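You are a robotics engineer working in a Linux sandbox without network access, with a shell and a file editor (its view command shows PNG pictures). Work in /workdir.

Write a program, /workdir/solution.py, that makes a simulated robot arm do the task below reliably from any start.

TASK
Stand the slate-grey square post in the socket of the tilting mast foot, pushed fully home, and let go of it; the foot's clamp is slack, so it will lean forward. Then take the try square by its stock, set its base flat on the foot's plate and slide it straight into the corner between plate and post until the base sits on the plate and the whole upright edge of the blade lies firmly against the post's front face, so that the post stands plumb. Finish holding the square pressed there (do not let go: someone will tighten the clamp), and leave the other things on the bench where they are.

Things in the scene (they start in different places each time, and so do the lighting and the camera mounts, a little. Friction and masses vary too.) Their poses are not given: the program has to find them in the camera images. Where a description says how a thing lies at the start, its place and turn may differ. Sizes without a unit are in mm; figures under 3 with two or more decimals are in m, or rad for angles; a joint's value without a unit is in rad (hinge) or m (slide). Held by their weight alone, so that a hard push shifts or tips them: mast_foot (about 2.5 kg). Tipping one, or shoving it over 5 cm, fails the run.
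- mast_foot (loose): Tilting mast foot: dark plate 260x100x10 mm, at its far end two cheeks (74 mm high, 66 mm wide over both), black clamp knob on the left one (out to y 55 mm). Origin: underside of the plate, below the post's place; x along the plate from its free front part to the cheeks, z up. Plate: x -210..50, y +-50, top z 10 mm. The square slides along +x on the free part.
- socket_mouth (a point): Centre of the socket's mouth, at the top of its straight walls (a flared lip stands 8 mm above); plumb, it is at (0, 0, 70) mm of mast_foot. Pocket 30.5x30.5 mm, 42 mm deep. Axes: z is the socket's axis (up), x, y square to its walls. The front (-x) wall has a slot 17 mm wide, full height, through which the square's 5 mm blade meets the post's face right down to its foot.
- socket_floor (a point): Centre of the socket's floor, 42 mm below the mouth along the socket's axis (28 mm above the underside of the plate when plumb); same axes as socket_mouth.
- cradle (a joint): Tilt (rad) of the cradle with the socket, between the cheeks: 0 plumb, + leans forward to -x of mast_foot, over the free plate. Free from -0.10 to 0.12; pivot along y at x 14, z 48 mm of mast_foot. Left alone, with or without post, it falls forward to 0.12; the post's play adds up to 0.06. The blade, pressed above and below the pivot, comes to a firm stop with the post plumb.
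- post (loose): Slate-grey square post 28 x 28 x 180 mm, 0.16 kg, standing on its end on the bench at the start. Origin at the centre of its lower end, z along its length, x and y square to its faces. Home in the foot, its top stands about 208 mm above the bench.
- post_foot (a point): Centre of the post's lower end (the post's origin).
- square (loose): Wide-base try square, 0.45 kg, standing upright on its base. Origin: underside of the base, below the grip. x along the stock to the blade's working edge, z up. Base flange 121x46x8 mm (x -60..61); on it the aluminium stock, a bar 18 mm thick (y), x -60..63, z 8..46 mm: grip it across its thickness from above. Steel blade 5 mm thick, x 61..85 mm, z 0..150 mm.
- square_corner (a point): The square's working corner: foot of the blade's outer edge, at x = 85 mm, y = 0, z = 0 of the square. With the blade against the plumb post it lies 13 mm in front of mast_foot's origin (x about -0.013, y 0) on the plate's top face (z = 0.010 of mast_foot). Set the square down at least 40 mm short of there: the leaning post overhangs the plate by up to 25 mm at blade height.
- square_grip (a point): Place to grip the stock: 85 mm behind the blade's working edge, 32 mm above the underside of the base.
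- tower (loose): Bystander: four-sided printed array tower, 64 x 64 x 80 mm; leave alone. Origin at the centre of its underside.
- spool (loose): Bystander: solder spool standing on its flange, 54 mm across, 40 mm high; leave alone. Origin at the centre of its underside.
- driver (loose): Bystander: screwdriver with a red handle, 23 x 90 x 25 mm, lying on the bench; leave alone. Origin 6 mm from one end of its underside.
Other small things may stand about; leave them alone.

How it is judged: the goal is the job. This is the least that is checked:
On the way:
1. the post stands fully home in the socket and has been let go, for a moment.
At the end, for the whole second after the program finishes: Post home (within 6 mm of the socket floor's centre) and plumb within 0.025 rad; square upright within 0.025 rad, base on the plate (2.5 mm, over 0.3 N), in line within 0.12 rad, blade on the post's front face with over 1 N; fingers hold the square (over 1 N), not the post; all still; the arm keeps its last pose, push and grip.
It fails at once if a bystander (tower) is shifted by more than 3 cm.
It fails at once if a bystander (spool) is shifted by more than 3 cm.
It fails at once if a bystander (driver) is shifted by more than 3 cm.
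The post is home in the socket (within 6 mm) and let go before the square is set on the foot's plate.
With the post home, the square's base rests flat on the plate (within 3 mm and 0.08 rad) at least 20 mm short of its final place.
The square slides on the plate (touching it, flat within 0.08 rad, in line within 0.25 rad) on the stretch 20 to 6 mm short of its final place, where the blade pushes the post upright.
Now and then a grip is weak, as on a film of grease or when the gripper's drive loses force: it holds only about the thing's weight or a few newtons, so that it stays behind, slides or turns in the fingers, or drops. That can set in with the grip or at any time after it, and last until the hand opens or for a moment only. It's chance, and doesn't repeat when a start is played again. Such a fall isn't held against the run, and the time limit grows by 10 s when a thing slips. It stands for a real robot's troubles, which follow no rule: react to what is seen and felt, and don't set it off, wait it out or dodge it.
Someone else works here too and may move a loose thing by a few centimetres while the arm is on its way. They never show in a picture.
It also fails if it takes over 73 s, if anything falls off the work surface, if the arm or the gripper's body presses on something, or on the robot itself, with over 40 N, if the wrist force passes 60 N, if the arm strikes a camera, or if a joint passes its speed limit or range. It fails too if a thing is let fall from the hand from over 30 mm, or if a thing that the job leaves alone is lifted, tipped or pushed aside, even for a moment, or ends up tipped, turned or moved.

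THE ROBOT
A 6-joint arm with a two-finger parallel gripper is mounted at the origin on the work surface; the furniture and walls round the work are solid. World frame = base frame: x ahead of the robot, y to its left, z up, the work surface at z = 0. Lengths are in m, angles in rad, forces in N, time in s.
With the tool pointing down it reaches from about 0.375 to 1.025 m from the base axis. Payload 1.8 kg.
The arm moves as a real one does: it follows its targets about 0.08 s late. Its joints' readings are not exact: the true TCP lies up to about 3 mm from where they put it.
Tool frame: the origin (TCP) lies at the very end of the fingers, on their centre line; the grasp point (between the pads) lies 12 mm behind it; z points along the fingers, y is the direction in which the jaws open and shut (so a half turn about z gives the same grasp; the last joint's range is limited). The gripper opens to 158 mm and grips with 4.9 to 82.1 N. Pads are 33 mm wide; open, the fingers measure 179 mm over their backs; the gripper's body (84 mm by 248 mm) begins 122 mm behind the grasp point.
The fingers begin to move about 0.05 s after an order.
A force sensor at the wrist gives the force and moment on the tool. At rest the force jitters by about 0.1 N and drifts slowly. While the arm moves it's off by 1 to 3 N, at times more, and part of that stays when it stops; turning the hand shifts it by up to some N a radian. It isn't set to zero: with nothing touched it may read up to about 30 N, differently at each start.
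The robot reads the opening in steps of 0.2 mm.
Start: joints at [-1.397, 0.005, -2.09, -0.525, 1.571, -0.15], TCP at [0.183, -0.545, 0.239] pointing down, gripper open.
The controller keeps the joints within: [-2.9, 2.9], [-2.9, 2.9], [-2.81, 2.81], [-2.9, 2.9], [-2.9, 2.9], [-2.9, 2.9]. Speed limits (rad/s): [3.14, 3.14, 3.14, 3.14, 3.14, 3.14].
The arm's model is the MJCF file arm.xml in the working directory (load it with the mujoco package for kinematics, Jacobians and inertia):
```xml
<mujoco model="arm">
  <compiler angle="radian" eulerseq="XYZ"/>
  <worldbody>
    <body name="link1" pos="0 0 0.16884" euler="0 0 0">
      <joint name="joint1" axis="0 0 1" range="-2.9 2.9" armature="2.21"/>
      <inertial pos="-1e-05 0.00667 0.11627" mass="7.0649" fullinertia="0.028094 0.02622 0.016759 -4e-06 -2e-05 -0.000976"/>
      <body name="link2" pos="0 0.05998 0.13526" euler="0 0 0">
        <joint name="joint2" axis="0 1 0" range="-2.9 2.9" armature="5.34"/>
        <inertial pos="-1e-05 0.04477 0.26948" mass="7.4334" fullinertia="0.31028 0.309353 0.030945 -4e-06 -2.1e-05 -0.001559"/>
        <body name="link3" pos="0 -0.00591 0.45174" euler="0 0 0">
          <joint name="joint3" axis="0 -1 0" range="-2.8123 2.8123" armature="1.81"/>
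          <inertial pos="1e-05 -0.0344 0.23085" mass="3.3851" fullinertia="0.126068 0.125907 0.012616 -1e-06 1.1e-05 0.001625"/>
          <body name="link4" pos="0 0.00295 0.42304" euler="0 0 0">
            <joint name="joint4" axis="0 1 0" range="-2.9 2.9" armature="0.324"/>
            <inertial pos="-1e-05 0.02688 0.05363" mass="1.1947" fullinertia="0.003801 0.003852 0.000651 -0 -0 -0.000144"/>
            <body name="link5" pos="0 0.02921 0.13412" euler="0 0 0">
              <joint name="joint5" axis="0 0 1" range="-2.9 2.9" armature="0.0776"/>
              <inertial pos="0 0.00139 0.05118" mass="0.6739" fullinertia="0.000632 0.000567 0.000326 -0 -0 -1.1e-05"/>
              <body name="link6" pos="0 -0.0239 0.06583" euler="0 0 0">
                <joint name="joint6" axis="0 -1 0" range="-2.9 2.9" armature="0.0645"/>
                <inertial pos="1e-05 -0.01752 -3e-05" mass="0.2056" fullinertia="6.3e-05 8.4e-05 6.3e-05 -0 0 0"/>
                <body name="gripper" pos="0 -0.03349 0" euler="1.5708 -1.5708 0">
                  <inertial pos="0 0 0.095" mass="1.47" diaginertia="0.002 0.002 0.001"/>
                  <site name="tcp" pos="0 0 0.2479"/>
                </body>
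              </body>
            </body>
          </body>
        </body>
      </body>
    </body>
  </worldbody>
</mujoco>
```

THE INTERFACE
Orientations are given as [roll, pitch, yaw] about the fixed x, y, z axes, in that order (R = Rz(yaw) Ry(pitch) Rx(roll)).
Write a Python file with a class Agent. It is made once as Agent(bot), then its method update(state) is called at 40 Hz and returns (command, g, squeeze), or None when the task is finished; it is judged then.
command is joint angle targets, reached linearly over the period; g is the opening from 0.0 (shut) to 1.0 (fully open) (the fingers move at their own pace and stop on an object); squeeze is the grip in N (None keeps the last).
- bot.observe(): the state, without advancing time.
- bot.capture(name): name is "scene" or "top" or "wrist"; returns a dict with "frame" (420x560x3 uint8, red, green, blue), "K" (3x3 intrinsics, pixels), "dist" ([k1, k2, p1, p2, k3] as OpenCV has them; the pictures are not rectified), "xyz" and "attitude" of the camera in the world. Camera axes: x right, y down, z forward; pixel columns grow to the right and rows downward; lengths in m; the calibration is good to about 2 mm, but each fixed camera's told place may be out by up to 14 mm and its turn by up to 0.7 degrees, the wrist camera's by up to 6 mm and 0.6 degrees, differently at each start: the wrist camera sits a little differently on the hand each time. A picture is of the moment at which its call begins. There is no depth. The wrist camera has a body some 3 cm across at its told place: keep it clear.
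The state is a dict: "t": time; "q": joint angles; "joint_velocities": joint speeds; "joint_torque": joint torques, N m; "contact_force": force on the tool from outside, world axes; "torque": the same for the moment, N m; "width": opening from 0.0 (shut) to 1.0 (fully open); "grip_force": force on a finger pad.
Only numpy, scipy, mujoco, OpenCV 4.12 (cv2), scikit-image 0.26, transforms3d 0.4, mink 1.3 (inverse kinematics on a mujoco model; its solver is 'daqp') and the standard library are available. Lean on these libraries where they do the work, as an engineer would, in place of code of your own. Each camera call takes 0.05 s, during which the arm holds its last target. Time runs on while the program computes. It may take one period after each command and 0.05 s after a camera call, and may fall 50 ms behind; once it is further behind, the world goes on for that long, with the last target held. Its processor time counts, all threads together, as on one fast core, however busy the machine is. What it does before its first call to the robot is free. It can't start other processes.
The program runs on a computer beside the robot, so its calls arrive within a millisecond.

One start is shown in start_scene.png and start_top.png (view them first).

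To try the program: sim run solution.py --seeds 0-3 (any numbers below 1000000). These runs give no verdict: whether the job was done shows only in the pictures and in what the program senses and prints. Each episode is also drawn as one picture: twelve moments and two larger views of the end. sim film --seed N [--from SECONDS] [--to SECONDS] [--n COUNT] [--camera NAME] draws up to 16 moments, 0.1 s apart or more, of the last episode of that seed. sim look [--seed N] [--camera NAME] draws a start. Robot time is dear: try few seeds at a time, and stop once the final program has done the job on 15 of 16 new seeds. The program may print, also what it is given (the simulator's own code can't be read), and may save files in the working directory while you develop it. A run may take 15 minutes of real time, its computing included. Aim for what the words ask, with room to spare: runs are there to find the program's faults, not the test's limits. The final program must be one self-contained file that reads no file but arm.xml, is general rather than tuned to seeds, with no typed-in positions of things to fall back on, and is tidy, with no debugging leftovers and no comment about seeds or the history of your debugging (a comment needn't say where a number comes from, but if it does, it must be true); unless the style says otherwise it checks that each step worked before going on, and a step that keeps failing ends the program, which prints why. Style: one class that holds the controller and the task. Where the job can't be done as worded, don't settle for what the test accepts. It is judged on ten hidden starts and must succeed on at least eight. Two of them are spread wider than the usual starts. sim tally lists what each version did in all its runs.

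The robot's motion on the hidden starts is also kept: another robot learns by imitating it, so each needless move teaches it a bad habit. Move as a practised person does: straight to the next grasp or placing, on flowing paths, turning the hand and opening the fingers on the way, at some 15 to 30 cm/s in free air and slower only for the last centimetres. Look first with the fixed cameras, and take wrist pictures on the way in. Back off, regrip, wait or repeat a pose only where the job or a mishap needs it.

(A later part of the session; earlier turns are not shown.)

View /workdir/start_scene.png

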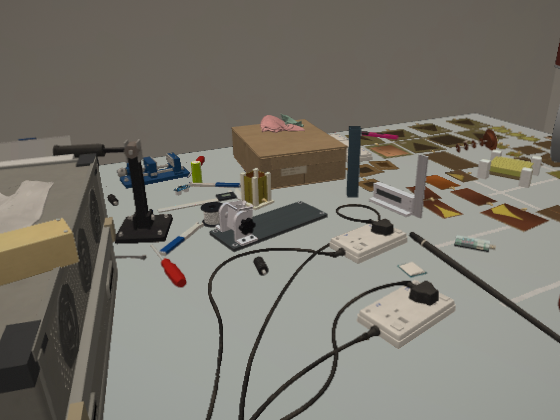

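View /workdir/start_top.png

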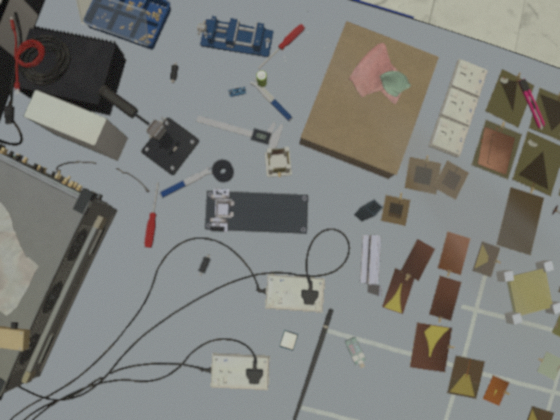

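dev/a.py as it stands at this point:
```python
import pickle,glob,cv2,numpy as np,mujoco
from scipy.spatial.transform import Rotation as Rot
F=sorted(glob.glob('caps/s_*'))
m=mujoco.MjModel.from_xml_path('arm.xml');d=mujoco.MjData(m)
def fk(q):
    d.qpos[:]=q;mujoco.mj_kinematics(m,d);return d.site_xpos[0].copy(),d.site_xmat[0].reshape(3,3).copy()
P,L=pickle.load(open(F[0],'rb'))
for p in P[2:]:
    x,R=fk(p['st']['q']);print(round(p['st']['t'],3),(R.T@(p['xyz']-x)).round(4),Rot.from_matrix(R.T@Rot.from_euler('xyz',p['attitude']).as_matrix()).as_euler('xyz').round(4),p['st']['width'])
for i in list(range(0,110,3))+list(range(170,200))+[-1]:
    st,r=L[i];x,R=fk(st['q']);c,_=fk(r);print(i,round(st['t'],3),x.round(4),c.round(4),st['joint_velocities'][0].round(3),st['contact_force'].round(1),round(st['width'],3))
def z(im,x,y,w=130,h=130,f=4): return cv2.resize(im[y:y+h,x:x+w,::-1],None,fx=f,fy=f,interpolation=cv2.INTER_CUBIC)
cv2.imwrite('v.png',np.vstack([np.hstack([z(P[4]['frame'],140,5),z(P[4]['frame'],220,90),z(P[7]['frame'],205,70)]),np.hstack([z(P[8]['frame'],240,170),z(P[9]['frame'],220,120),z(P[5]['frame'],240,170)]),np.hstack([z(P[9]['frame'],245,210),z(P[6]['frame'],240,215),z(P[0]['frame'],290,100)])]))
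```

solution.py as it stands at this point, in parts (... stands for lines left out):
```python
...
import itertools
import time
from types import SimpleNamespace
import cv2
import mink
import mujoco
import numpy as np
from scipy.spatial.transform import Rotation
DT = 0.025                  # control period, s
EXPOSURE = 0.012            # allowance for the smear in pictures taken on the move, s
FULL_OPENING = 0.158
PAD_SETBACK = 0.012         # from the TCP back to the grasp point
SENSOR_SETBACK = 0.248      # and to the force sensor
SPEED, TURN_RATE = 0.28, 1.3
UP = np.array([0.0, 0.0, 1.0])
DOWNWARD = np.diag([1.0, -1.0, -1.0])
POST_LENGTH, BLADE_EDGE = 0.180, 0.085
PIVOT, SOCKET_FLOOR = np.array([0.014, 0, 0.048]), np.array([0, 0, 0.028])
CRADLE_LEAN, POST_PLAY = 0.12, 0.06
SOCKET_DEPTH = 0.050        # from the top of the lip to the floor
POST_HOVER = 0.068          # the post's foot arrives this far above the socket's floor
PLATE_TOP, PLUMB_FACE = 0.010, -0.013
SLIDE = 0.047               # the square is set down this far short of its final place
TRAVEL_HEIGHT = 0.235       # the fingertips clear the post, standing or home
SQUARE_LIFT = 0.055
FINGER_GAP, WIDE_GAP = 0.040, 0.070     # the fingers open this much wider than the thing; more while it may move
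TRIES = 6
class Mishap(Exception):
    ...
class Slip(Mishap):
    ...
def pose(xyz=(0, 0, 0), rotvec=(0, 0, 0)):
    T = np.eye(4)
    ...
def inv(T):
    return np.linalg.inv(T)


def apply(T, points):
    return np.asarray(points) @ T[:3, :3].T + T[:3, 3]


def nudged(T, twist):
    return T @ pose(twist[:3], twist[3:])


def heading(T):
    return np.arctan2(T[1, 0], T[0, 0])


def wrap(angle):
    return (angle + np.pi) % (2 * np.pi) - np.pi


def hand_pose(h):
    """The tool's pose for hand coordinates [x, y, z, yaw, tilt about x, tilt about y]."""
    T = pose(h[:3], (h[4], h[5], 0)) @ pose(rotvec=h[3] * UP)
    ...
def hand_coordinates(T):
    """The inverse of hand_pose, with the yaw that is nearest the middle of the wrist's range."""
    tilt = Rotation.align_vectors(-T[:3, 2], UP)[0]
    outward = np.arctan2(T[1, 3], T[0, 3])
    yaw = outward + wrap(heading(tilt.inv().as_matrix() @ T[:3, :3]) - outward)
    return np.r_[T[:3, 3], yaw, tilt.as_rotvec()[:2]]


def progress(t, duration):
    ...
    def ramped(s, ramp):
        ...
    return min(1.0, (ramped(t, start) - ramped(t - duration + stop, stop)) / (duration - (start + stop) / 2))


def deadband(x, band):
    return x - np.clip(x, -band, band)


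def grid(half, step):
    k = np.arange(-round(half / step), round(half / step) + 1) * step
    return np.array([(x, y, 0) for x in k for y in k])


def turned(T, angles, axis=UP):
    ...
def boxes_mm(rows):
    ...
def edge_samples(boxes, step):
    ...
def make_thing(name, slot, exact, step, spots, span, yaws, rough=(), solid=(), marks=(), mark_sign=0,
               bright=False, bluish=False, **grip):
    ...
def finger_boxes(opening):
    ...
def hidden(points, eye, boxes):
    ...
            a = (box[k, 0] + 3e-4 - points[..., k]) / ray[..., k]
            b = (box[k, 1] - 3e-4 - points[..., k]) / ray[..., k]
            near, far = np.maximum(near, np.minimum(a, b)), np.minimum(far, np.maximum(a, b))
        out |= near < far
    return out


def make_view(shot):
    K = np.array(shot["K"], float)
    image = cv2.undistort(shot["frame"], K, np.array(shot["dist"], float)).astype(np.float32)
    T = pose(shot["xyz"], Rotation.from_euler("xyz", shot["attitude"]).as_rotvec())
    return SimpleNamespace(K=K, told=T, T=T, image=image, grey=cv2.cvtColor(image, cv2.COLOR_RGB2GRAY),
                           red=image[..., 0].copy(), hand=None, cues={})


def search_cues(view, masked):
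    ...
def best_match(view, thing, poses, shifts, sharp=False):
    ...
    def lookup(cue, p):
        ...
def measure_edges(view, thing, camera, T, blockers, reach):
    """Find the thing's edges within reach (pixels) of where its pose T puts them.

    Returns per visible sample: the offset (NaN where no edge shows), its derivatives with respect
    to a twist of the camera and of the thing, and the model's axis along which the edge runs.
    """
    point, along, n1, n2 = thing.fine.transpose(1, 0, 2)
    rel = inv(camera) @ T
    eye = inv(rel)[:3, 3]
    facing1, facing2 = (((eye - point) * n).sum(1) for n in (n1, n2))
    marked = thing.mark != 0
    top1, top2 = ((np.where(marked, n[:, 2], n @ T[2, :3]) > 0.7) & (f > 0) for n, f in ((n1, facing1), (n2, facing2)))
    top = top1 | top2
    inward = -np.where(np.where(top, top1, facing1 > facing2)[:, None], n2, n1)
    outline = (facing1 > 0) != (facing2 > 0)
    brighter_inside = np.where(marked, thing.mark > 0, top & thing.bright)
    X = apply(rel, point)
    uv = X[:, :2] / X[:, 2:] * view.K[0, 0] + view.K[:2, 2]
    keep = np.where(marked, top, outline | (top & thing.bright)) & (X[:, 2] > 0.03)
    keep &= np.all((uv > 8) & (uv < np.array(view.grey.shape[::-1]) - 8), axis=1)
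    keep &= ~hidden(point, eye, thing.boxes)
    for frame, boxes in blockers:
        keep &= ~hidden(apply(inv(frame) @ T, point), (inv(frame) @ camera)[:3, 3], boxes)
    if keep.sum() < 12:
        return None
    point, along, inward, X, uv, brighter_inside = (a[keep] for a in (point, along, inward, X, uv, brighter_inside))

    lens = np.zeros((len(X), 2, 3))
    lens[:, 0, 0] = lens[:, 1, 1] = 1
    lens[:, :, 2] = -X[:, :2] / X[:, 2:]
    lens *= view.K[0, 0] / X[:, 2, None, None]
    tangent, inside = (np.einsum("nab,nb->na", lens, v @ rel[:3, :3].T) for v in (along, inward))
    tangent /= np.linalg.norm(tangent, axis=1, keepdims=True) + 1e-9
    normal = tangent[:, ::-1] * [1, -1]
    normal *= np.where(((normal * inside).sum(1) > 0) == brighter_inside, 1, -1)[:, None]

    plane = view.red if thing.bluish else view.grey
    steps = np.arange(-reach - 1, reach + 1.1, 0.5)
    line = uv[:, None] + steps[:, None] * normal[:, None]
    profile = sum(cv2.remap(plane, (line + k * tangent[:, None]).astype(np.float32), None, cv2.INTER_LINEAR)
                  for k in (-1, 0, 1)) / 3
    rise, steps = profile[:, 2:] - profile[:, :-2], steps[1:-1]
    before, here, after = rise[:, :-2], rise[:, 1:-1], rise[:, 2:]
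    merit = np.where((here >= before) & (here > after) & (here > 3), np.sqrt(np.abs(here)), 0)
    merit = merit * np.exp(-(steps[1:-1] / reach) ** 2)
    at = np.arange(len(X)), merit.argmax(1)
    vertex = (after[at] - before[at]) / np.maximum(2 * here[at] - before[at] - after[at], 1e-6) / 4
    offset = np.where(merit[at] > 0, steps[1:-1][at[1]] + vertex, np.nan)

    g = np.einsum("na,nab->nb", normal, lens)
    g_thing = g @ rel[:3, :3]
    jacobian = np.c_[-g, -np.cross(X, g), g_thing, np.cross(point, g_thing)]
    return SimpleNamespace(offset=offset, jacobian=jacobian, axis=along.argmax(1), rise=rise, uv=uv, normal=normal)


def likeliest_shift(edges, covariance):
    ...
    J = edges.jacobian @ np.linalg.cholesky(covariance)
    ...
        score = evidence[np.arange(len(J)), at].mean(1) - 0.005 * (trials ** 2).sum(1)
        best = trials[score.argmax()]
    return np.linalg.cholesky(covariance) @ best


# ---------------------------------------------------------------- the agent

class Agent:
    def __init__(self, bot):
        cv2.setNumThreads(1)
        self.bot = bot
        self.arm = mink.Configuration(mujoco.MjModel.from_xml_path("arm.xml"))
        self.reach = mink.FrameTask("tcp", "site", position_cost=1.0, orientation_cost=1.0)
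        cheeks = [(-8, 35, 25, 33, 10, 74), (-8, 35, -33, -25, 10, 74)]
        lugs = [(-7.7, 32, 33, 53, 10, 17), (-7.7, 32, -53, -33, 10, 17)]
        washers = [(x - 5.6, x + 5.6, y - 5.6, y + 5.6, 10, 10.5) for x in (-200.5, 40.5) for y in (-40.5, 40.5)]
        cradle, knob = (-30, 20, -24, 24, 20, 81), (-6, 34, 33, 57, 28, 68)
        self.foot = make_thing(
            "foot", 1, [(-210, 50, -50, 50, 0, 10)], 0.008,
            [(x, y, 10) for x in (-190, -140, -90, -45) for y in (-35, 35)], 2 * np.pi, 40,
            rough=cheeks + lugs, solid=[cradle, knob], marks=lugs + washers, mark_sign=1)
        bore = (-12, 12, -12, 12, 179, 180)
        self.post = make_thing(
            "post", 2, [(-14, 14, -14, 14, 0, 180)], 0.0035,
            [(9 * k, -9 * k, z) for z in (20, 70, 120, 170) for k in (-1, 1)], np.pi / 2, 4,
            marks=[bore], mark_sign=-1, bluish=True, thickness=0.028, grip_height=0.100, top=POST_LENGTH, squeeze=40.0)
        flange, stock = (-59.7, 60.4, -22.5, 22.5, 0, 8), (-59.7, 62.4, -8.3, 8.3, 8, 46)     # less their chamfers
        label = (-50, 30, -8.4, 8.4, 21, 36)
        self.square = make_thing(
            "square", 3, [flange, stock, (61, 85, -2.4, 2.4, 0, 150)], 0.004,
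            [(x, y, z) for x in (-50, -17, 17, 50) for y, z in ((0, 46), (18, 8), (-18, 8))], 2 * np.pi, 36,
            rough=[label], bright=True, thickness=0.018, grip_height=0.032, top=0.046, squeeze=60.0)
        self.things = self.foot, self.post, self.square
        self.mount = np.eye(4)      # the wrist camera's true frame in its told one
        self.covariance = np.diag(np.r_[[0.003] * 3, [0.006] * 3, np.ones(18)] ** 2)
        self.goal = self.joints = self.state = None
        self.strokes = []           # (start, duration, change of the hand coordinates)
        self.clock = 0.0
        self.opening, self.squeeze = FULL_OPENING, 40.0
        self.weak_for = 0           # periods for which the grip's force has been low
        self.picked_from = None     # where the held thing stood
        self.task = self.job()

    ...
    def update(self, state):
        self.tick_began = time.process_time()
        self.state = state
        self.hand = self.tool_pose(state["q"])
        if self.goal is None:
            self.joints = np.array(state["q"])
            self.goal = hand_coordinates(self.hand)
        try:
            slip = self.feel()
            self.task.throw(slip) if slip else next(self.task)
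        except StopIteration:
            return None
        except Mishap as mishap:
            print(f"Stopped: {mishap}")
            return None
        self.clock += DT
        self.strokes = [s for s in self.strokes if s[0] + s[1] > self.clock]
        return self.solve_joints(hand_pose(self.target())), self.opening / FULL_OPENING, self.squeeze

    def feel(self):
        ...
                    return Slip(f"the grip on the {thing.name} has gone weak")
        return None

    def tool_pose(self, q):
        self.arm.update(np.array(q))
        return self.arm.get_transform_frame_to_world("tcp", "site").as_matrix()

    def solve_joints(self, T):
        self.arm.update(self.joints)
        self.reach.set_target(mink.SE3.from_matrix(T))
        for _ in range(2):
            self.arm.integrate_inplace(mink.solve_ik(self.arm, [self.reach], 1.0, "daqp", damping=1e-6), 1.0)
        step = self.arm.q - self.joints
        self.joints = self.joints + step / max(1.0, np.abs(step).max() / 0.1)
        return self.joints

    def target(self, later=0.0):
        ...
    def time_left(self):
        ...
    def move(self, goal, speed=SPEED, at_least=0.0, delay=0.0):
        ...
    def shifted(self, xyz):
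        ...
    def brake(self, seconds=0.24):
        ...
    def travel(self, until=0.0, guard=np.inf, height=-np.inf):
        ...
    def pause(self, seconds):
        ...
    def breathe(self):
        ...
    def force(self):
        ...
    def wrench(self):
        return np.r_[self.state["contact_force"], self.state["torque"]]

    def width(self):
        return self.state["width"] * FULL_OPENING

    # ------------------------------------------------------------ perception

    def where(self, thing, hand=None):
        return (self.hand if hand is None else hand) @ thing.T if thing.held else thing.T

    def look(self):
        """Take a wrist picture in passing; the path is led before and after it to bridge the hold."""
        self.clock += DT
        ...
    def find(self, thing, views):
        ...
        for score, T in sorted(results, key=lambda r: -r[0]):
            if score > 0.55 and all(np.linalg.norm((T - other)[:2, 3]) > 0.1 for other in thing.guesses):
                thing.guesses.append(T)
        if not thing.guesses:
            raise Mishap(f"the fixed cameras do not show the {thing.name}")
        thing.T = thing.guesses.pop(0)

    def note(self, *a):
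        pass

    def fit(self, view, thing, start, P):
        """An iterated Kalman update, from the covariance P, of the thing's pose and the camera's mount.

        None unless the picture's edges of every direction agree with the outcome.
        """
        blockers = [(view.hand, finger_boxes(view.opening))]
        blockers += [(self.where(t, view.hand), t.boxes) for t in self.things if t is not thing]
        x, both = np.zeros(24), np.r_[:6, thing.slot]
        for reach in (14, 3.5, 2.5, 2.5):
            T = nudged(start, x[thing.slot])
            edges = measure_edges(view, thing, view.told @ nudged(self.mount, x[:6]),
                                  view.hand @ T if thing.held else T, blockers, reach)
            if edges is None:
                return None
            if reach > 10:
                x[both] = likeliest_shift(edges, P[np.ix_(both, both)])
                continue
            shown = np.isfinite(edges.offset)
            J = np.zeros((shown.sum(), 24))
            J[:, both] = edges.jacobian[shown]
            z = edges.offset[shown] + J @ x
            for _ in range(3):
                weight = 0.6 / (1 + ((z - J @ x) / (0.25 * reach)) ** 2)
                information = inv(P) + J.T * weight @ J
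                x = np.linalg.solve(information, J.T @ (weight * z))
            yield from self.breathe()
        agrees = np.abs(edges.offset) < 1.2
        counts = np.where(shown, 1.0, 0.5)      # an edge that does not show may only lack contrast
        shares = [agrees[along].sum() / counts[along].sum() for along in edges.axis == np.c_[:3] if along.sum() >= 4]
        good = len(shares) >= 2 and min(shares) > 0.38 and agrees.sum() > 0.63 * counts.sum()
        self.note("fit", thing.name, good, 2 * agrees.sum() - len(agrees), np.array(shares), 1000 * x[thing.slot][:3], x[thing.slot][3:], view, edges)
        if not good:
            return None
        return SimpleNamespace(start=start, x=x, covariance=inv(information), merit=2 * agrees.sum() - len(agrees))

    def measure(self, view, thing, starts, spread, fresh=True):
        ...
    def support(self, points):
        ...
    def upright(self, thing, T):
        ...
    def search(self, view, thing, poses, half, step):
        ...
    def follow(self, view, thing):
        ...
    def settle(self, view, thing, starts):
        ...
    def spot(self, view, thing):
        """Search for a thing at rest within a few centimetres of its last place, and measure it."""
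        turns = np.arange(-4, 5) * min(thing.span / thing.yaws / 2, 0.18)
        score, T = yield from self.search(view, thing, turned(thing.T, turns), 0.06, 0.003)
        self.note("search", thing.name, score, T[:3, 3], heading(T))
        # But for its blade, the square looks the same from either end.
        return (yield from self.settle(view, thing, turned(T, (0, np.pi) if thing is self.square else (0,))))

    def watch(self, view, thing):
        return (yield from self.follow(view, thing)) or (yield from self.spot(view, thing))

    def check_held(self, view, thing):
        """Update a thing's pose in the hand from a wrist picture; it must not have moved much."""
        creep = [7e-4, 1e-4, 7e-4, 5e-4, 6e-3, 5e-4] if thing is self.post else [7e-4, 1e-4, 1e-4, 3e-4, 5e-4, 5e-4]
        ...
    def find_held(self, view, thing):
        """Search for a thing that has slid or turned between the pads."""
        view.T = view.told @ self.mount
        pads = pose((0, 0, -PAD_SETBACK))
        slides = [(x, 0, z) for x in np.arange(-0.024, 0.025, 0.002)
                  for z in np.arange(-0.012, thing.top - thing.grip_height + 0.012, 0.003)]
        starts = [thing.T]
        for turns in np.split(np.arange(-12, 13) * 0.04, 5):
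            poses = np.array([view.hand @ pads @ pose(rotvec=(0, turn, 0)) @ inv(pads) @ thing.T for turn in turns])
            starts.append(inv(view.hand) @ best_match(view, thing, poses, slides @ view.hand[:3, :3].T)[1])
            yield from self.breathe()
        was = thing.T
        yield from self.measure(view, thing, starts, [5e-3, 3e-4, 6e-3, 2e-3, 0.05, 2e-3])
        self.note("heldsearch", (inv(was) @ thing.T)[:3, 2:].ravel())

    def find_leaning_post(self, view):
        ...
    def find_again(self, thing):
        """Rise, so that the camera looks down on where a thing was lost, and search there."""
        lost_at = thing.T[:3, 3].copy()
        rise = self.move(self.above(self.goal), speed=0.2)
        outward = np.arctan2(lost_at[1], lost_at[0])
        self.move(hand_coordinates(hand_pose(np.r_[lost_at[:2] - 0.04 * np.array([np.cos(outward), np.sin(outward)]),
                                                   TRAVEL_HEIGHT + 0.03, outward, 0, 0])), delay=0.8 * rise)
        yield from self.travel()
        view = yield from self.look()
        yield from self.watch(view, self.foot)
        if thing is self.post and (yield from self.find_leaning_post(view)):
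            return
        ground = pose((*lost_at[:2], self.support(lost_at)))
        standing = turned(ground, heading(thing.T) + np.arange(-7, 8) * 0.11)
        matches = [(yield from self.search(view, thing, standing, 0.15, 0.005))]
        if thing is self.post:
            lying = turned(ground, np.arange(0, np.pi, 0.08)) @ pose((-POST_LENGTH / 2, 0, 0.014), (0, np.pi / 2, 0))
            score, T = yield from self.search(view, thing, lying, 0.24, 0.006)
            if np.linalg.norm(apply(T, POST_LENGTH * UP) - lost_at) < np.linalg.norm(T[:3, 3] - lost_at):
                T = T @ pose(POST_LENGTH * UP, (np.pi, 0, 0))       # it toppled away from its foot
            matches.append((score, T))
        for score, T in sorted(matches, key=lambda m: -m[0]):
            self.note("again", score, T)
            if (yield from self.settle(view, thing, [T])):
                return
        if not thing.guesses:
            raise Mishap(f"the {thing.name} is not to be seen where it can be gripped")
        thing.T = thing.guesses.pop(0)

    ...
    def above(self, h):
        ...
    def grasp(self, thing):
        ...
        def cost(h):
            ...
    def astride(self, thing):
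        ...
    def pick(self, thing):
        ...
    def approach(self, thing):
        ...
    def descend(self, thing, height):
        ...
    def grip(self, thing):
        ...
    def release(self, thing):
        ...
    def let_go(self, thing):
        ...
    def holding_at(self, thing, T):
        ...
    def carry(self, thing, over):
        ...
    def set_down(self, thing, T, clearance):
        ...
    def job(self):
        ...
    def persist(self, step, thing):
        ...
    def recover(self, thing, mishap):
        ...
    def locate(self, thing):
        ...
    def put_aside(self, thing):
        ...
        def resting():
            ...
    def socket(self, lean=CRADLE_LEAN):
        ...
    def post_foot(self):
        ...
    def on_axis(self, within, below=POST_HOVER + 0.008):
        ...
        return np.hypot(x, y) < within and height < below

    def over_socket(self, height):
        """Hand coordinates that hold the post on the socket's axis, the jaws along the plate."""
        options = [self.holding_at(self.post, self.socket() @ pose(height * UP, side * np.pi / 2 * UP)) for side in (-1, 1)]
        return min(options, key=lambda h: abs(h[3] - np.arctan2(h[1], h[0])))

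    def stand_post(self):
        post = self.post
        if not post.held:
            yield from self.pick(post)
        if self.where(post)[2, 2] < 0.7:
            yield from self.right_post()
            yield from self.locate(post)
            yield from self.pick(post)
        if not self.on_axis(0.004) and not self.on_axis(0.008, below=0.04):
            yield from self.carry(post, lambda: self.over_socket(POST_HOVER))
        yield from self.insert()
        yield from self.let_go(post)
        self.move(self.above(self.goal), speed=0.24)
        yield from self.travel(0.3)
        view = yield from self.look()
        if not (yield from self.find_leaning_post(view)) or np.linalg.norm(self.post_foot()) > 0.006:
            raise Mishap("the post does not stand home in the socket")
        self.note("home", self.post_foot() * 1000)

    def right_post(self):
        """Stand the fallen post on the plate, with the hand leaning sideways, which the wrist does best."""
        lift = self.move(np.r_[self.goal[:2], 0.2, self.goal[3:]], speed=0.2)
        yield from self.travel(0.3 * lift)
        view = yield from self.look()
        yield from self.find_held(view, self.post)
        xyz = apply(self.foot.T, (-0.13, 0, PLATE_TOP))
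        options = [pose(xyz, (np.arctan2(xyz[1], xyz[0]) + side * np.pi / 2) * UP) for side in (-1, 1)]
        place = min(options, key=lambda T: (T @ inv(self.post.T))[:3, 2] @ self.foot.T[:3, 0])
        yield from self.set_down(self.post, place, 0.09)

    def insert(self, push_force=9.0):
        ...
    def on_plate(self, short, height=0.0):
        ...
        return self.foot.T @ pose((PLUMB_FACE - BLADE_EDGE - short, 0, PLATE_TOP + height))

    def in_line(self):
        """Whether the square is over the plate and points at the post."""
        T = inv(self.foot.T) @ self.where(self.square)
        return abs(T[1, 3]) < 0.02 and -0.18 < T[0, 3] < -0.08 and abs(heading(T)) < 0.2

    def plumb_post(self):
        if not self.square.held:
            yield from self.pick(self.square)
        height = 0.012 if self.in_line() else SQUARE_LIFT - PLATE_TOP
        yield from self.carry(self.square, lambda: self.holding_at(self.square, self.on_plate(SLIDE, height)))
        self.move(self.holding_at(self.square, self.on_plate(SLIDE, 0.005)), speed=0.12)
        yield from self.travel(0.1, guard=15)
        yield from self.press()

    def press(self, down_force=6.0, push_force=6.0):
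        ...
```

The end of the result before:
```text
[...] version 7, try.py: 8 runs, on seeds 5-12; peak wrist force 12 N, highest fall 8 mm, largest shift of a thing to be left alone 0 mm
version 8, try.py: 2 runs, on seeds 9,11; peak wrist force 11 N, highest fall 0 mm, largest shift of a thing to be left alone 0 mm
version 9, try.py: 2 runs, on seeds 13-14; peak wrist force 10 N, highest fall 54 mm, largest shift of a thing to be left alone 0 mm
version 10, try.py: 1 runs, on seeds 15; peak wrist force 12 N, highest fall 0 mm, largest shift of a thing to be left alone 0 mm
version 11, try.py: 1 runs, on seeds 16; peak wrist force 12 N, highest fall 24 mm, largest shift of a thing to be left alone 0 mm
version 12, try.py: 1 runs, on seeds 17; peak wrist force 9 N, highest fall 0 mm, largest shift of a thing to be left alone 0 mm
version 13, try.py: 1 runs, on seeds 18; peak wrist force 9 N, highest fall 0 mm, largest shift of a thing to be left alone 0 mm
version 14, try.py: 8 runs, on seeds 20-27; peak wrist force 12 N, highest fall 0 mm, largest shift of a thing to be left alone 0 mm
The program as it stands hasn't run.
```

```bash
cd /workdir && cat -n solution.py | sed -n '672,860p'; cat dev/plot.py dev/sum.py
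```

```text
   672	            lying = turned(ground, np.arange(0, np.pi, 0.08)) @ pose((-POST_LENGTH / 2, 0, 0.014), (0, np.pi / 2, 0))
   673	            score, T = yield from self.search(view, thing, lying, 0.24, 0.006)
   674	            if np.linalg.norm(apply(T, POST_LENGTH * UP) - lost_at) < np.linalg.norm(T[:3, 3] - lost_at):
   675	                T = T @ pose(POST_LENGTH * UP, (np.pi, 0, 0))       # it toppled away from its foot
   676	            matches.append((score, T))
   677	        for score, T in sorted(matches, key=lambda m: -m[0]):
   678	            self.note("again", score, T)
   679	            if (yield from self.settle(view, thing, [T])):
   680	                return
   681	        if not thing.guesses:
   682	            raise Mishap(f"the {thing.name} is not to be seen where it can be gripped")
   683	        thing.T = thing.guesses.pop(0)
   684	
   685	    # ------------------------------------------------------------ gripping
   686	
   687	    def above(self, h):
   688	        """The hand coordinates h, drawn back along the tool's axis to the travel height."""
   689	        axis = hand_pose(h)[:3, 2] if np.hypot(h[4], h[5]) < 0.3 else UP
   690	        return np.r_[h[:3] + axis * max(TRAVEL_HEIGHT - h[2], 0) / axis[2], h[3:]]
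   691	
   692	    def grasp(self, thing):
   693	        """Hand coordinates for gripping a thing with the least turn of the hand that will do."""
   694	        T = thing.T @ pose(thing.grip_height * UP)
   695	        if thing.T[2, 2] < 0.7:
   696	            # A fallen post is gripped aslant, so that the hand need not lie flat to stand it up.
   697	            along = np.arctan2(T[1, 2], T[0, 2])
   698	            T = pose(T[:3, 3] + 0.008 * UP, along * UP) @ pose(rotvec=(0, 0.5, 0))
   699	        turns = np.arange(4) * np.pi / 2 if thing is self.post and thing.T[2, 2] >= 0.7 else (0, np.pi)
   700	        options = [hand_coordinates(T @ pose(-PAD_SETBACK * UP, turn * UP) @ pose(rotvec=(np.pi, 0, 0))) for turn in turns]
   701	
   702	        def cost(h):
   703	            bend = h[3] - np.arctan2(h[1], h[0])
   704	            if thing is self.square:
   705	                final = h[3] + wrap(heading(self.foot.T) - heading(thing.T)) - np.arctan2(*self.foot.T[1::-1, 3])
   706	                return abs(h[3] - self.goal[3]) + 10 * (max(abs(bend), abs(final)) > 2.65)
   707	            if self.square.T is None:
   708	                return abs(bend + 0.4)
   709	            blade = apply(inv(hand_pose(h)) @ self.square.T, (BLADE_EDGE - 0.012, 0, 0.14))
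   710	            return abs(h[3] - self.goal[3]) + 2 * (abs(blade[0]) < 0.045 and abs(blade[1]) < 0.10)
   711	        return min(options, key=cost)
   712	
   713	    def astride(self, thing):
   714	        """Whether the open fingers are already on either side of the thing."""
   715	        grasp = self.grasp(thing)
   716	        x, y, z = apply(inv(hand_pose(grasp)), self.goal[:3])
   717	        return abs(x) < 0.035 and abs(y) < 0.012 and z > -0.08 and abs(grasp[3] - self.goal[3]) < 0.4
   718	
   719	    def pick(self, thing):
   720	        if not self.astride(thing):
   721	            self.opening = thing.thickness + WIDE_GAP
   722	            yield from self.approach(thing)
   723	            top = max(thing.T[2, 3] + thing.thickness, apply(thing.T, thing.top * UP)[2])
   724	            yield from self.descend(thing, top + 0.05)
   725	            yield from self.descend(thing, (top + self.grasp(thing)[2]) / 2 + 0.012)
   726	        self.opening = thing.thickness + FINGER_GAP
   727	        self.move(self.grasp(thing), speed=0.15)
   728	        yield from self.travel(0.1, guard=15)
   729	        yield from self.grip(thing)
   730	
   731	    def approach(self, thing):
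   732	        """Travel to above the thing, correcting the path from a picture taken on the way in."""
   733	        rise = self.move(self.above(self.goal), speed=0.22) if self.goal[2] < TRAVEL_HEIGHT - 1e-3 else 0.0
   734	        self.move(self.above(self.grasp(thing)), delay=0.7 * rise)
   735	        for until in (0.6, 0.0):
   736	            yield from self.travel(until)
   737	            view = yield from self.look()
   738	            if (yield from self.watch(view, thing)):
   739	                self.move(self.above(self.grasp(thing)), at_least=self.time_left())
   740	                yield from self.travel(0.35)
   741	                return
   742	        raise Mishap(f"the wrist camera does not show the {thing.name}")
   743	
   744	    def descend(self, thing, height):
   745	        """Head down for the grasp and, passing that height, make sure that the thing is still there."""
   746	        self.move(self.grasp(thing), speed=0.2)
   747	        yield from self.travel(guard=15, height=height)
   748	        view = yield from self.look()
   749	        if not (yield from self.follow(view, thing)) or np.linalg.norm((self.grasp(thing) - self.goal)[:2]) > 0.01:
   750	            self.brake()
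   751	            if not (yield from self.spot(view, thing)):
   752	                raise Mishap(f"the {thing.name} is no longer in its place")
   753	            grasp = self.grasp(thing)
   754	            self.move(np.r_[grasp[:2], self.goal[2], grasp[3:]])
   755	            yield from self.travel(0.15, guard=15)
   756	
   757	    def grip(self, thing):
   758	        self.opening, self.squeeze = 0.0, thing.squeeze
   759	        widths = []
   760	        while len(widths) < 8 or np.ptp(widths[-4:]) > 3e-4:
   761	            widths.append(self.width())
   762	            yield
   763	        self.note("grip", self.width(), self.state["grip_force"])
   764	        if abs(self.width() - thing.thickness) > 0.003:
   765	            raise Mishap(f"the fingers did not close on the {thing.name}")
   766	        # The pads centre the thing and square it; only its place and pitch between them are kept.
   767	        T = inv(self.hand) @ thing.T
   768	        flip = np.pi if thing is self.square and T[0, 0] < 0 else 0.0
   769	        self.picked_from, self.weak_for = thing.T, 0
   770	        thing.T = pose((T[0, 3], 0, T[2, 3]), (0, np.arctan2(-T[0, 2], -T[2, 2]), 0)) @ hand_pose([0, 0, 0, flip, 0, 0])
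   771	        thing.held = True
   772	        self.covariance[thing.slot] = self.covariance[:, thing.slot] = 0
   773	        doubt = [2e-3, 4e-4, 1e-3, 3e-3, 5e-3, 5e-3] if thing is self.post else [2e-3, 4e-4, 3e-4, 2e-3, 2e-3, 5e-3]
   774	        self.covariance[thing.slot, thing.slot] = np.diag(np.square(doubt))
   775	        self.covariance[:3, :3] += 0.0015 ** 2 * np.eye(3)      # the mount's estimate has taken in the arm's errors
   776	
   777	    def release(self, thing):
   778	        thing.T, thing.held, thing.tracked = self.where(thing), False, False
   779	        self.opening = thing.thickness + FINGER_GAP
   780	
   781	    def let_go(self, thing):
   782	        self.release(thing)
   783	        yield
   784	        while self.width() < self.opening - 0.018:
   785	            yield
   786	
   787	    def holding_at(self, thing, T):
   788	        """Hand coordinates that put the held thing at pose T."""
   789	        return hand_coordinates(T @ inv(thing.T))
   790	
   791	    def carry(self, thing, over):
   792	        """Lift the held thing and take it to the hand coordinates over(), which follow the foot."""
   793	        lift = self.move(self.shifted((over()[2] - self.goal[2]) * UP), speed=0.2)
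   794	        across = self.move(over(), delay=0.55 * lift)
   795	        looks = (across - 0.1, 0.55, 0.15) if across > 1.1 else (0.1,)
   796	        for until in looks:
   797	            yield from self.travel(until, guard=25)
   798	            view = yield from self.look()
   799	            yield from self.check_held(view, thing)
   800	            seen = yield from (self.follow if until > 0.6 else self.watch)(view, self.foot)
   801	            aside = np.linalg.norm((over() - self.goal)[:3])
   802	            self.move(over(), at_least=self.time_left())
   803	        if not seen:
   804	            self.move(self.shifted(0.12 * UP), speed=0.2)
   805	            yield from self.travel()
   806	            yield from self.watch((yield from self.look()), self.foot)
   807	            raise Mishap("the wrist camera did not show the foot")
   808	        yield from self.travel(0.25 if aside < 0.004 else 0.05, guard=25)
   809	
   810	    def set_down(self, thing, T, clearance):
   811	        """Take the held thing over the pose T and lower it until it rests there."""
   812	        rest = self.holding_at(thing, T)
   813	        self.move(rest + np.r_[clearance * UP, 0, 0, 0])
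   814	        yield from self.travel(0.15)
   815	        tare, speed = self.force(), 0.0
   816	        while self.force()[2] - tare[2] < 4 and self.goal[2] > rest[2] - 0.004:
   817	            speed = min(speed + 0.01, np.interp(self.goal[2] - rest[2], [0.005, 0.04], [0.02, 0.12]))
   818	            self.goal = self.shifted(-speed * DT * UP)
   819	            yield
   820	        yield from self.let_go(thing)
   821	
   822	    # ------------------------------------------------------------ the job
   823	
   824	    def job(self):
   825	        views = [make_view(self.bot.capture(name)) for name in ("scene", "top")]
   826	        yield from self.find(self.post, views)
   827	        self.opening = self.post.thickness + WIDE_GAP
   828	        self.move(self.above(self.grasp(self.post)))
   829	        yield from self.find(self.square, views)
   830	        yield from self.find(self.foot, views)
   831	        yield from self.persist(self.stand_post, self.post)
   832	        yield from self.persist(self.plumb_post, self.square)
   833	
   834	    def persist(self, step, thing):
   835	        """Do a step; after a mishap put things right and try again, a few times."""
   836	        mishap = None
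   837	        for _ in range(TRIES):
   838	            try:
   839	                if mishap:
   840	                    yield from self.recover(thing, mishap)
   841	                yield from step()
   842	                return
   843	            except Mishap as error:
   844	                mishap = error
   845	                print(f"{self.state['t']:.1f} s: {mishap}")
   846	        raise Mishap(f"{TRIES} tries have failed, the last because {mishap}")
   847	
   848	    def recover(self, thing, mishap):
   849	        """Leave the thing either held and fit to go on with, or at rest in a known pose."""
   850	        self.brake()
   851	        if thing.held and isinstance(mishap, Slip):
   852	            yield from self.put_aside(thing)
   853	        if not thing.held:
   854	            yield from self.locate(thing)
   855	
   856	    def locate(self, thing):
   857	        """Find a thing that the hand has just let go of, lost or missed."""
   858	        self.opening = thing.thickness + FINGER_GAP
   859	        yield from self.pause(0.15)
   860	        while self.width() < self.opening - 0.01:
import pickle,sys,cv2,numpy as np
im=np.full((300*len(sys.argv[1:]),1800,3),255,np.uint8)
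for k,s in enumerate(sys.argv[1:]):
    P,L,N,M=pickle.load(open(f'runs/s{s}.pkl','rb'));t=np.array([l[0]['t'] for l in L]);p=np.array([l[2][:3,3] for l in L]);v=np.linalg.norm(np.gradient(p,t,axis=0),axis=1)
    for y,c in((v*700,(255,0,0)),(p[:,2]*1000,(0,150,0)),(np.array([l[0]['width'] for l in L])*158,(0,0,255)),(np.array([l[1][3] for l in L])*50+150,(0,0,0))):
        cv2.polylines(im,[np.c_[t*80,300*k+290-y].astype(np.int32)],False,c)
    for q in P: cv2.line(im,(int(q[1]*80),300*k+280),(int(q[1]*80),300*k+295),(255,0,255))
cv2.imwrite('v.png',im)
import pickle,sys,re,numpy as np
num=lambda x:np.array(re.findall(r'-?\d+\.?\d*(?:e[-+]\d+)?',x),float)
for s in sys.argv[1:]:
    P,L,N,M=pickle.load(open(f'runs/s{s}.pkl','rb'))
    I=np.array([np.r_[t,num(x)] for t,x,_ in N if x[:3]=='ins']);R=np.array([np.r_[t,num(x)] for t,x,_ in N if x[:3]=='prs'])
    if not len(I) or not len(R): print(s,'incomplete');continue
    m=(I[:,3]>5);home=[x for _,x,_ in N if x[:4]=='home'][-1]
    k=np.where(np.diff(R[:,0])>.2)[0];R=R[k[-1]+1:] if len(k) else R
    w=(R[:,1]<22)&(R[:,1]>4);e=R[-5:].mean(0)
    print(f'{s:>4} T={L[-1][0]["t"]:.1f} ins: lat {np.hypot(I[m,4],I[m,5]).max():.1f} ax {I[m,6].max():.1f} endh {I[-1,3]:.1f} F {I[-1,6]:.1f} {home} | slide minFz {R[w,6].min():.1f} cop {np.abs(R[w,7]).max():.0f} short {e[1]:.1f} y {e[2]:.1f} z {e[3]:.1f} F {e[4:7].round(1)} drag {e[9]:.1f} dtilt {(R[-1,-2:]-R[0,-2:]).round(3)} badfits',sum('False' in x and 'square' not in x for _,x,_ in N))
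```

```bash
cd /workdir && python - <<'P'
import pickle,numpy as np
for s in range(20,28):
    P,L,N,M=pickle.load(open(f'runs/s{s}.pkl','rb'))
    t=np.array([l[0]['t'] for l in L]);yaw=np.array([l[1][3] for l in L])
    g=[a for a,x,_ in N if x[:4]=='grip'];h=[a for a,x,_ in N if x[:4]=='home']
    print(s,[(round(a,2),x[:18]) for a,x,_ in N if x[:4]=='find'], 'yaw',np.interp([0,1.5,g[0],h[0],g[-1],t[-1]],t,yaw).round(2), 'wrist pic',round(P[2][1],2))
P
```

```text
20 [(0.28, 'find post 1.754'), (1.3, 'find square 0.969'), (1.93, 'find foot 1.402')] yaw [-1.25 -0.56  1.74 -0.13 -0.2   1.44] wrist pic 2.5
21 [(0.23, 'find post 1.848'), (1.23, 'find square 0.830'), (1.82, 'find foot 1.387')] yaw [-1.25 -0.97 -0.67 -0.02 -0.21  1.55] wrist pic 2.85
22 [(0.23, 'find post 1.734'), (1.23, 'find square 0.868'), (1.82, 'find foot 1.220')] yaw [-1.25 -1.13 -2.61 -0.07 -0.43  1.5 ] wrist pic 3.08
23 [(0.23, 'find post 1.855'), (1.27, 'find square 1.185'), (1.88, 'find foot 1.440')] yaw [-1.25 -1.18 -1.07  0.06  0.11  1.63] wrist pic 3.1
24 [(0.25, 'find post 1.851'), (1.35, 'find square 1.019'), (1.95, 'find foot 1.384')] yaw [-1.25 -0.94 -2.03 -0.13 -0.18  1.45] wrist pic 3.2
25 [(0.25, 'find post 1.806'), (1.27, 'find square 0.766'), (1.88, 'find foot 1.292')] yaw [-1.25 -0.84 -0.29 -0.04 -0.68  1.53] wrist pic 2.83
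26 [(0.23, 'find post 1.817'), (1.23, 'find square 1.046'), (1.85, 'find foot 1.241')] yaw [-1.25 -0.56  0.42 -0.05 -0.2   1.53] wrist pic 2.88
27 [(0.25, 'find post 1.846'), (1.45, 'find square 0.838'), (2.15, 'find foot 1.296')] yaw [-1.25 -1.07 -0.78 -0.2  -0.1   1.38] wrist pic 3.02
```

```bash
cd /workdir && cat > /tmp/e.py <<'P'
exec(open('dev/ed.py').read())
import re
rep('''    def note(self, *a):
        pass

''','')
s=re.sub(r'^ *self\.note\(.*\n','',s,flags=re.M)
rep(', rise=rise, uv=uv, normal=normal)',', rise=rise)')
rep('        was = thing.T\n','')
rep('''        score, T = yield from self.search(view, thing, turned(thing.T, turns)''','''        _, T = yield from self.search(view, thing, turned(thing.T, turns)''')
rep('for score, T in sorted(matches,','for _, T in sorted(matches,')
rep('''            self.task.throw(slip) if slip else next(self.task)
''','''            if slip:
                self.task.throw(slip)
            else:
                next(self.task)
''')
rep('''        self.goal = self.joints = self.state = None
''','''        self.state = self.hand = None
        self.goal = None            # the hand coordinates at which the strokes end
        self.joints = None          # the last joint targets
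''')
rep('''        self.clock = 0.0
''','''        self.clock = self.tick_began = 0.0
''')
rep('''        good = len(shares) >= 2 and min(shares) > 0.38 and agrees.sum() > 0.63 * counts.sum()
        if not good:
''','''        if len(shares) < 2 or min(shares) <= 0.38 or agrees.sum() <= 0.63 * counts.sum():
''')
# start: the wrist stays as it is until the square's place tells which way round to grip the post
rep('''            bend = h[3] - np.arctan2(h[1], h[0])
            if thing is self.square:
                final = h[3] + wrap(heading(self.foot.T) - heading(thing.T)) - np.arctan2(*self.foot.T[1::-1, 3])
                return abs(h[3] - self.goal[3]) + 10 * (max(abs(bend), abs(final)) > 2.65)
            if self.square.T is None:
                return abs(bend + 0.4)
            blade = apply(inv(hand_pose(h)) @ self.square.T, (BLADE_EDGE - 0.012, 0, 0.14))
            return abs(h[3] - self.goal[3]) + 2 * (abs(blade[0]) < 0.045 and abs(blade[1]) < 0.10)
''','''            turn = abs(h[3] - self.goal[3])
            if thing is self.square:
                # The wrist must stay within its range, both here and on the plate.
                final = h[3] + wrap(heading(self.foot.T) - heading(thing.T))
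                return turn + 10 * (max(abs(h[3] - bearing(h)), abs(final - bearing(self.foot.T[:3, 3]))) > 2.65)
            # The fingers keep clear of the square's blade.
            blade = apply(inv(hand_pose(h)) @ self.square.T, (BLADE_EDGE - 0.012, 0, 0.14))
            return turn + 2 * (abs(blade[0]) < 0.045 and abs(blade[1]) < 0.10)
''')
rep('''        views = [make_view(self.bot.capture(name)) for name in ("scene", "top")]
        yield from self.find(self.post, views)
        self.opening = self.post.thickness + WIDE_GAP
        self.move(self.above(self.grasp(self.post)))
        yield from self.find(self.square, views)
        yield from self.find(self.foot, views)
''','''        """The whole task. The hand sets off for the post while the other things are still searched for."""
        views = [make_view(self.bot.capture(name)) for name in ("scene", "top")]
        yield from self.find(self.post, views)
        self.opening = self.post.thickness + WIDE_GAP
        place = self.post.T[:2, 3]
        self.move(np.r_[place, TRAVEL_HEIGHT, self.goal[3] + bearing(place) - bearing(self.goal), 0, 0])
        yield from self.find(self.square, views)
        self.move(self.above(self.grasp(self.post)), at_least=self.time_left())
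        yield from self.find(self.foot, views)
''')
rep('''        yield from self.persist(self.plumb_post, self.square)
''','''        yield from self.persist(self.plumb_post, self.square)
        print("Done: the square is held against the post, ready for the clamp.")
''')
rep('''def wrap(angle):''','''def bearing(point):
    """Direction of a point from the arm's base."""
    return np.arctan2(point[1], point[0])


def wrap(angle):''')
rep('outward = np.arctan2(T[1, 3], T[0, 3])','outward = bearing(T[:3, 3])')
rep('''        outward = np.arctan2(lost_at[1], lost_at[0])
        self.move(hand_coordinates(hand_pose(np.r_[lost_at[:2] - 0.04 * np.array([np.cos(outward), np.sin(outward)]),
                                                   TRAVEL_HEIGHT + 0.03, outward, 0, 0])), delay=0.8 * rise)
''','''        lookout = lost_at[:2] * (1 - 0.04 / np.linalg.norm(lost_at[:2]))
        self.move(np.r_[lookout, TRAVEL_HEIGHT + 0.03, bearing(lost_at), 0, 0], delay=0.8 * rise)
''')
rep('abs(h[3] - np.arctan2(h[1], h[0])))','abs(h[3] - bearing(h)))')
rep('(np.arctan2(xyz[1], xyz[0]) + side','(bearing(xyz) + side')
rep('along = np.arctan2(T[1, 2], T[0, 2])','along = np.arctan2(T[1, 2], T[0, 2])')
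# docstrings
def doc(sig,text):
    ind=' '*(len(sig)-len(sig.lstrip())+4)
    rep(sig+'\n',sig+'\n'+ind+'"""'+text+'"""\n')
doc('def nudged(T, twist):','The pose T, shifted and turned a little in its own frame.')
doc('def grid(half, step):','Level shifts that fill a square reaching half to each side.')
doc('def make_view(shot):','A rectified picture with its camera\'s pose, as told and as believed (T).')
doc('class Agent:','The controller and the task. The task is a generator that yields once per control period.')
rep('once per control period."""\n','once per control period."""\n\n')
doc('    def solve_joints(self, T):','Joint targets for the tool pose T, within a safe step of the last ones.')
doc('    def where(self, thing, hand=None):','A thing\'s pose in the world, held or not.')
doc('    def watch(self, view, thing):','Update a thing at rest from a wrist picture, whether or not it has been moved.')
doc('    def pick(self, thing):','Go to a thing, looking at it on the way, and grip it.')
doc('    def grip(self, thing):','Close the fingers, check their gap, and note how the thing sits between them.')
doc('    def release(self, thing):','Start to open the fingers; the thing is taken to stay where it is.')
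doc('    def stand_post(self):','Put the post home in the socket, let go, and check it from a picture on the way up.')
doc('    def plumb_post(self):','Bring the square to the plate, short of the post, and press it into the corner.')
save()
P
python /tmp/e.py && python -m pyflakes solution.py; awk 'length>120{print FILENAME":"FNR": "length}' solution.py; grep -n note solution.py
```

```text
solution.py:226: 121
solution.py:324: 124
solution.py:521: 122
solution.py:612: 124
solution.py:623: 125
solution.py:707: 123
solution.py:928: 124
solution.py:1024: 126
solution.py:1032: 125
766:        """Close the fingers, check their gap, and note how the thing sits between them."""
```

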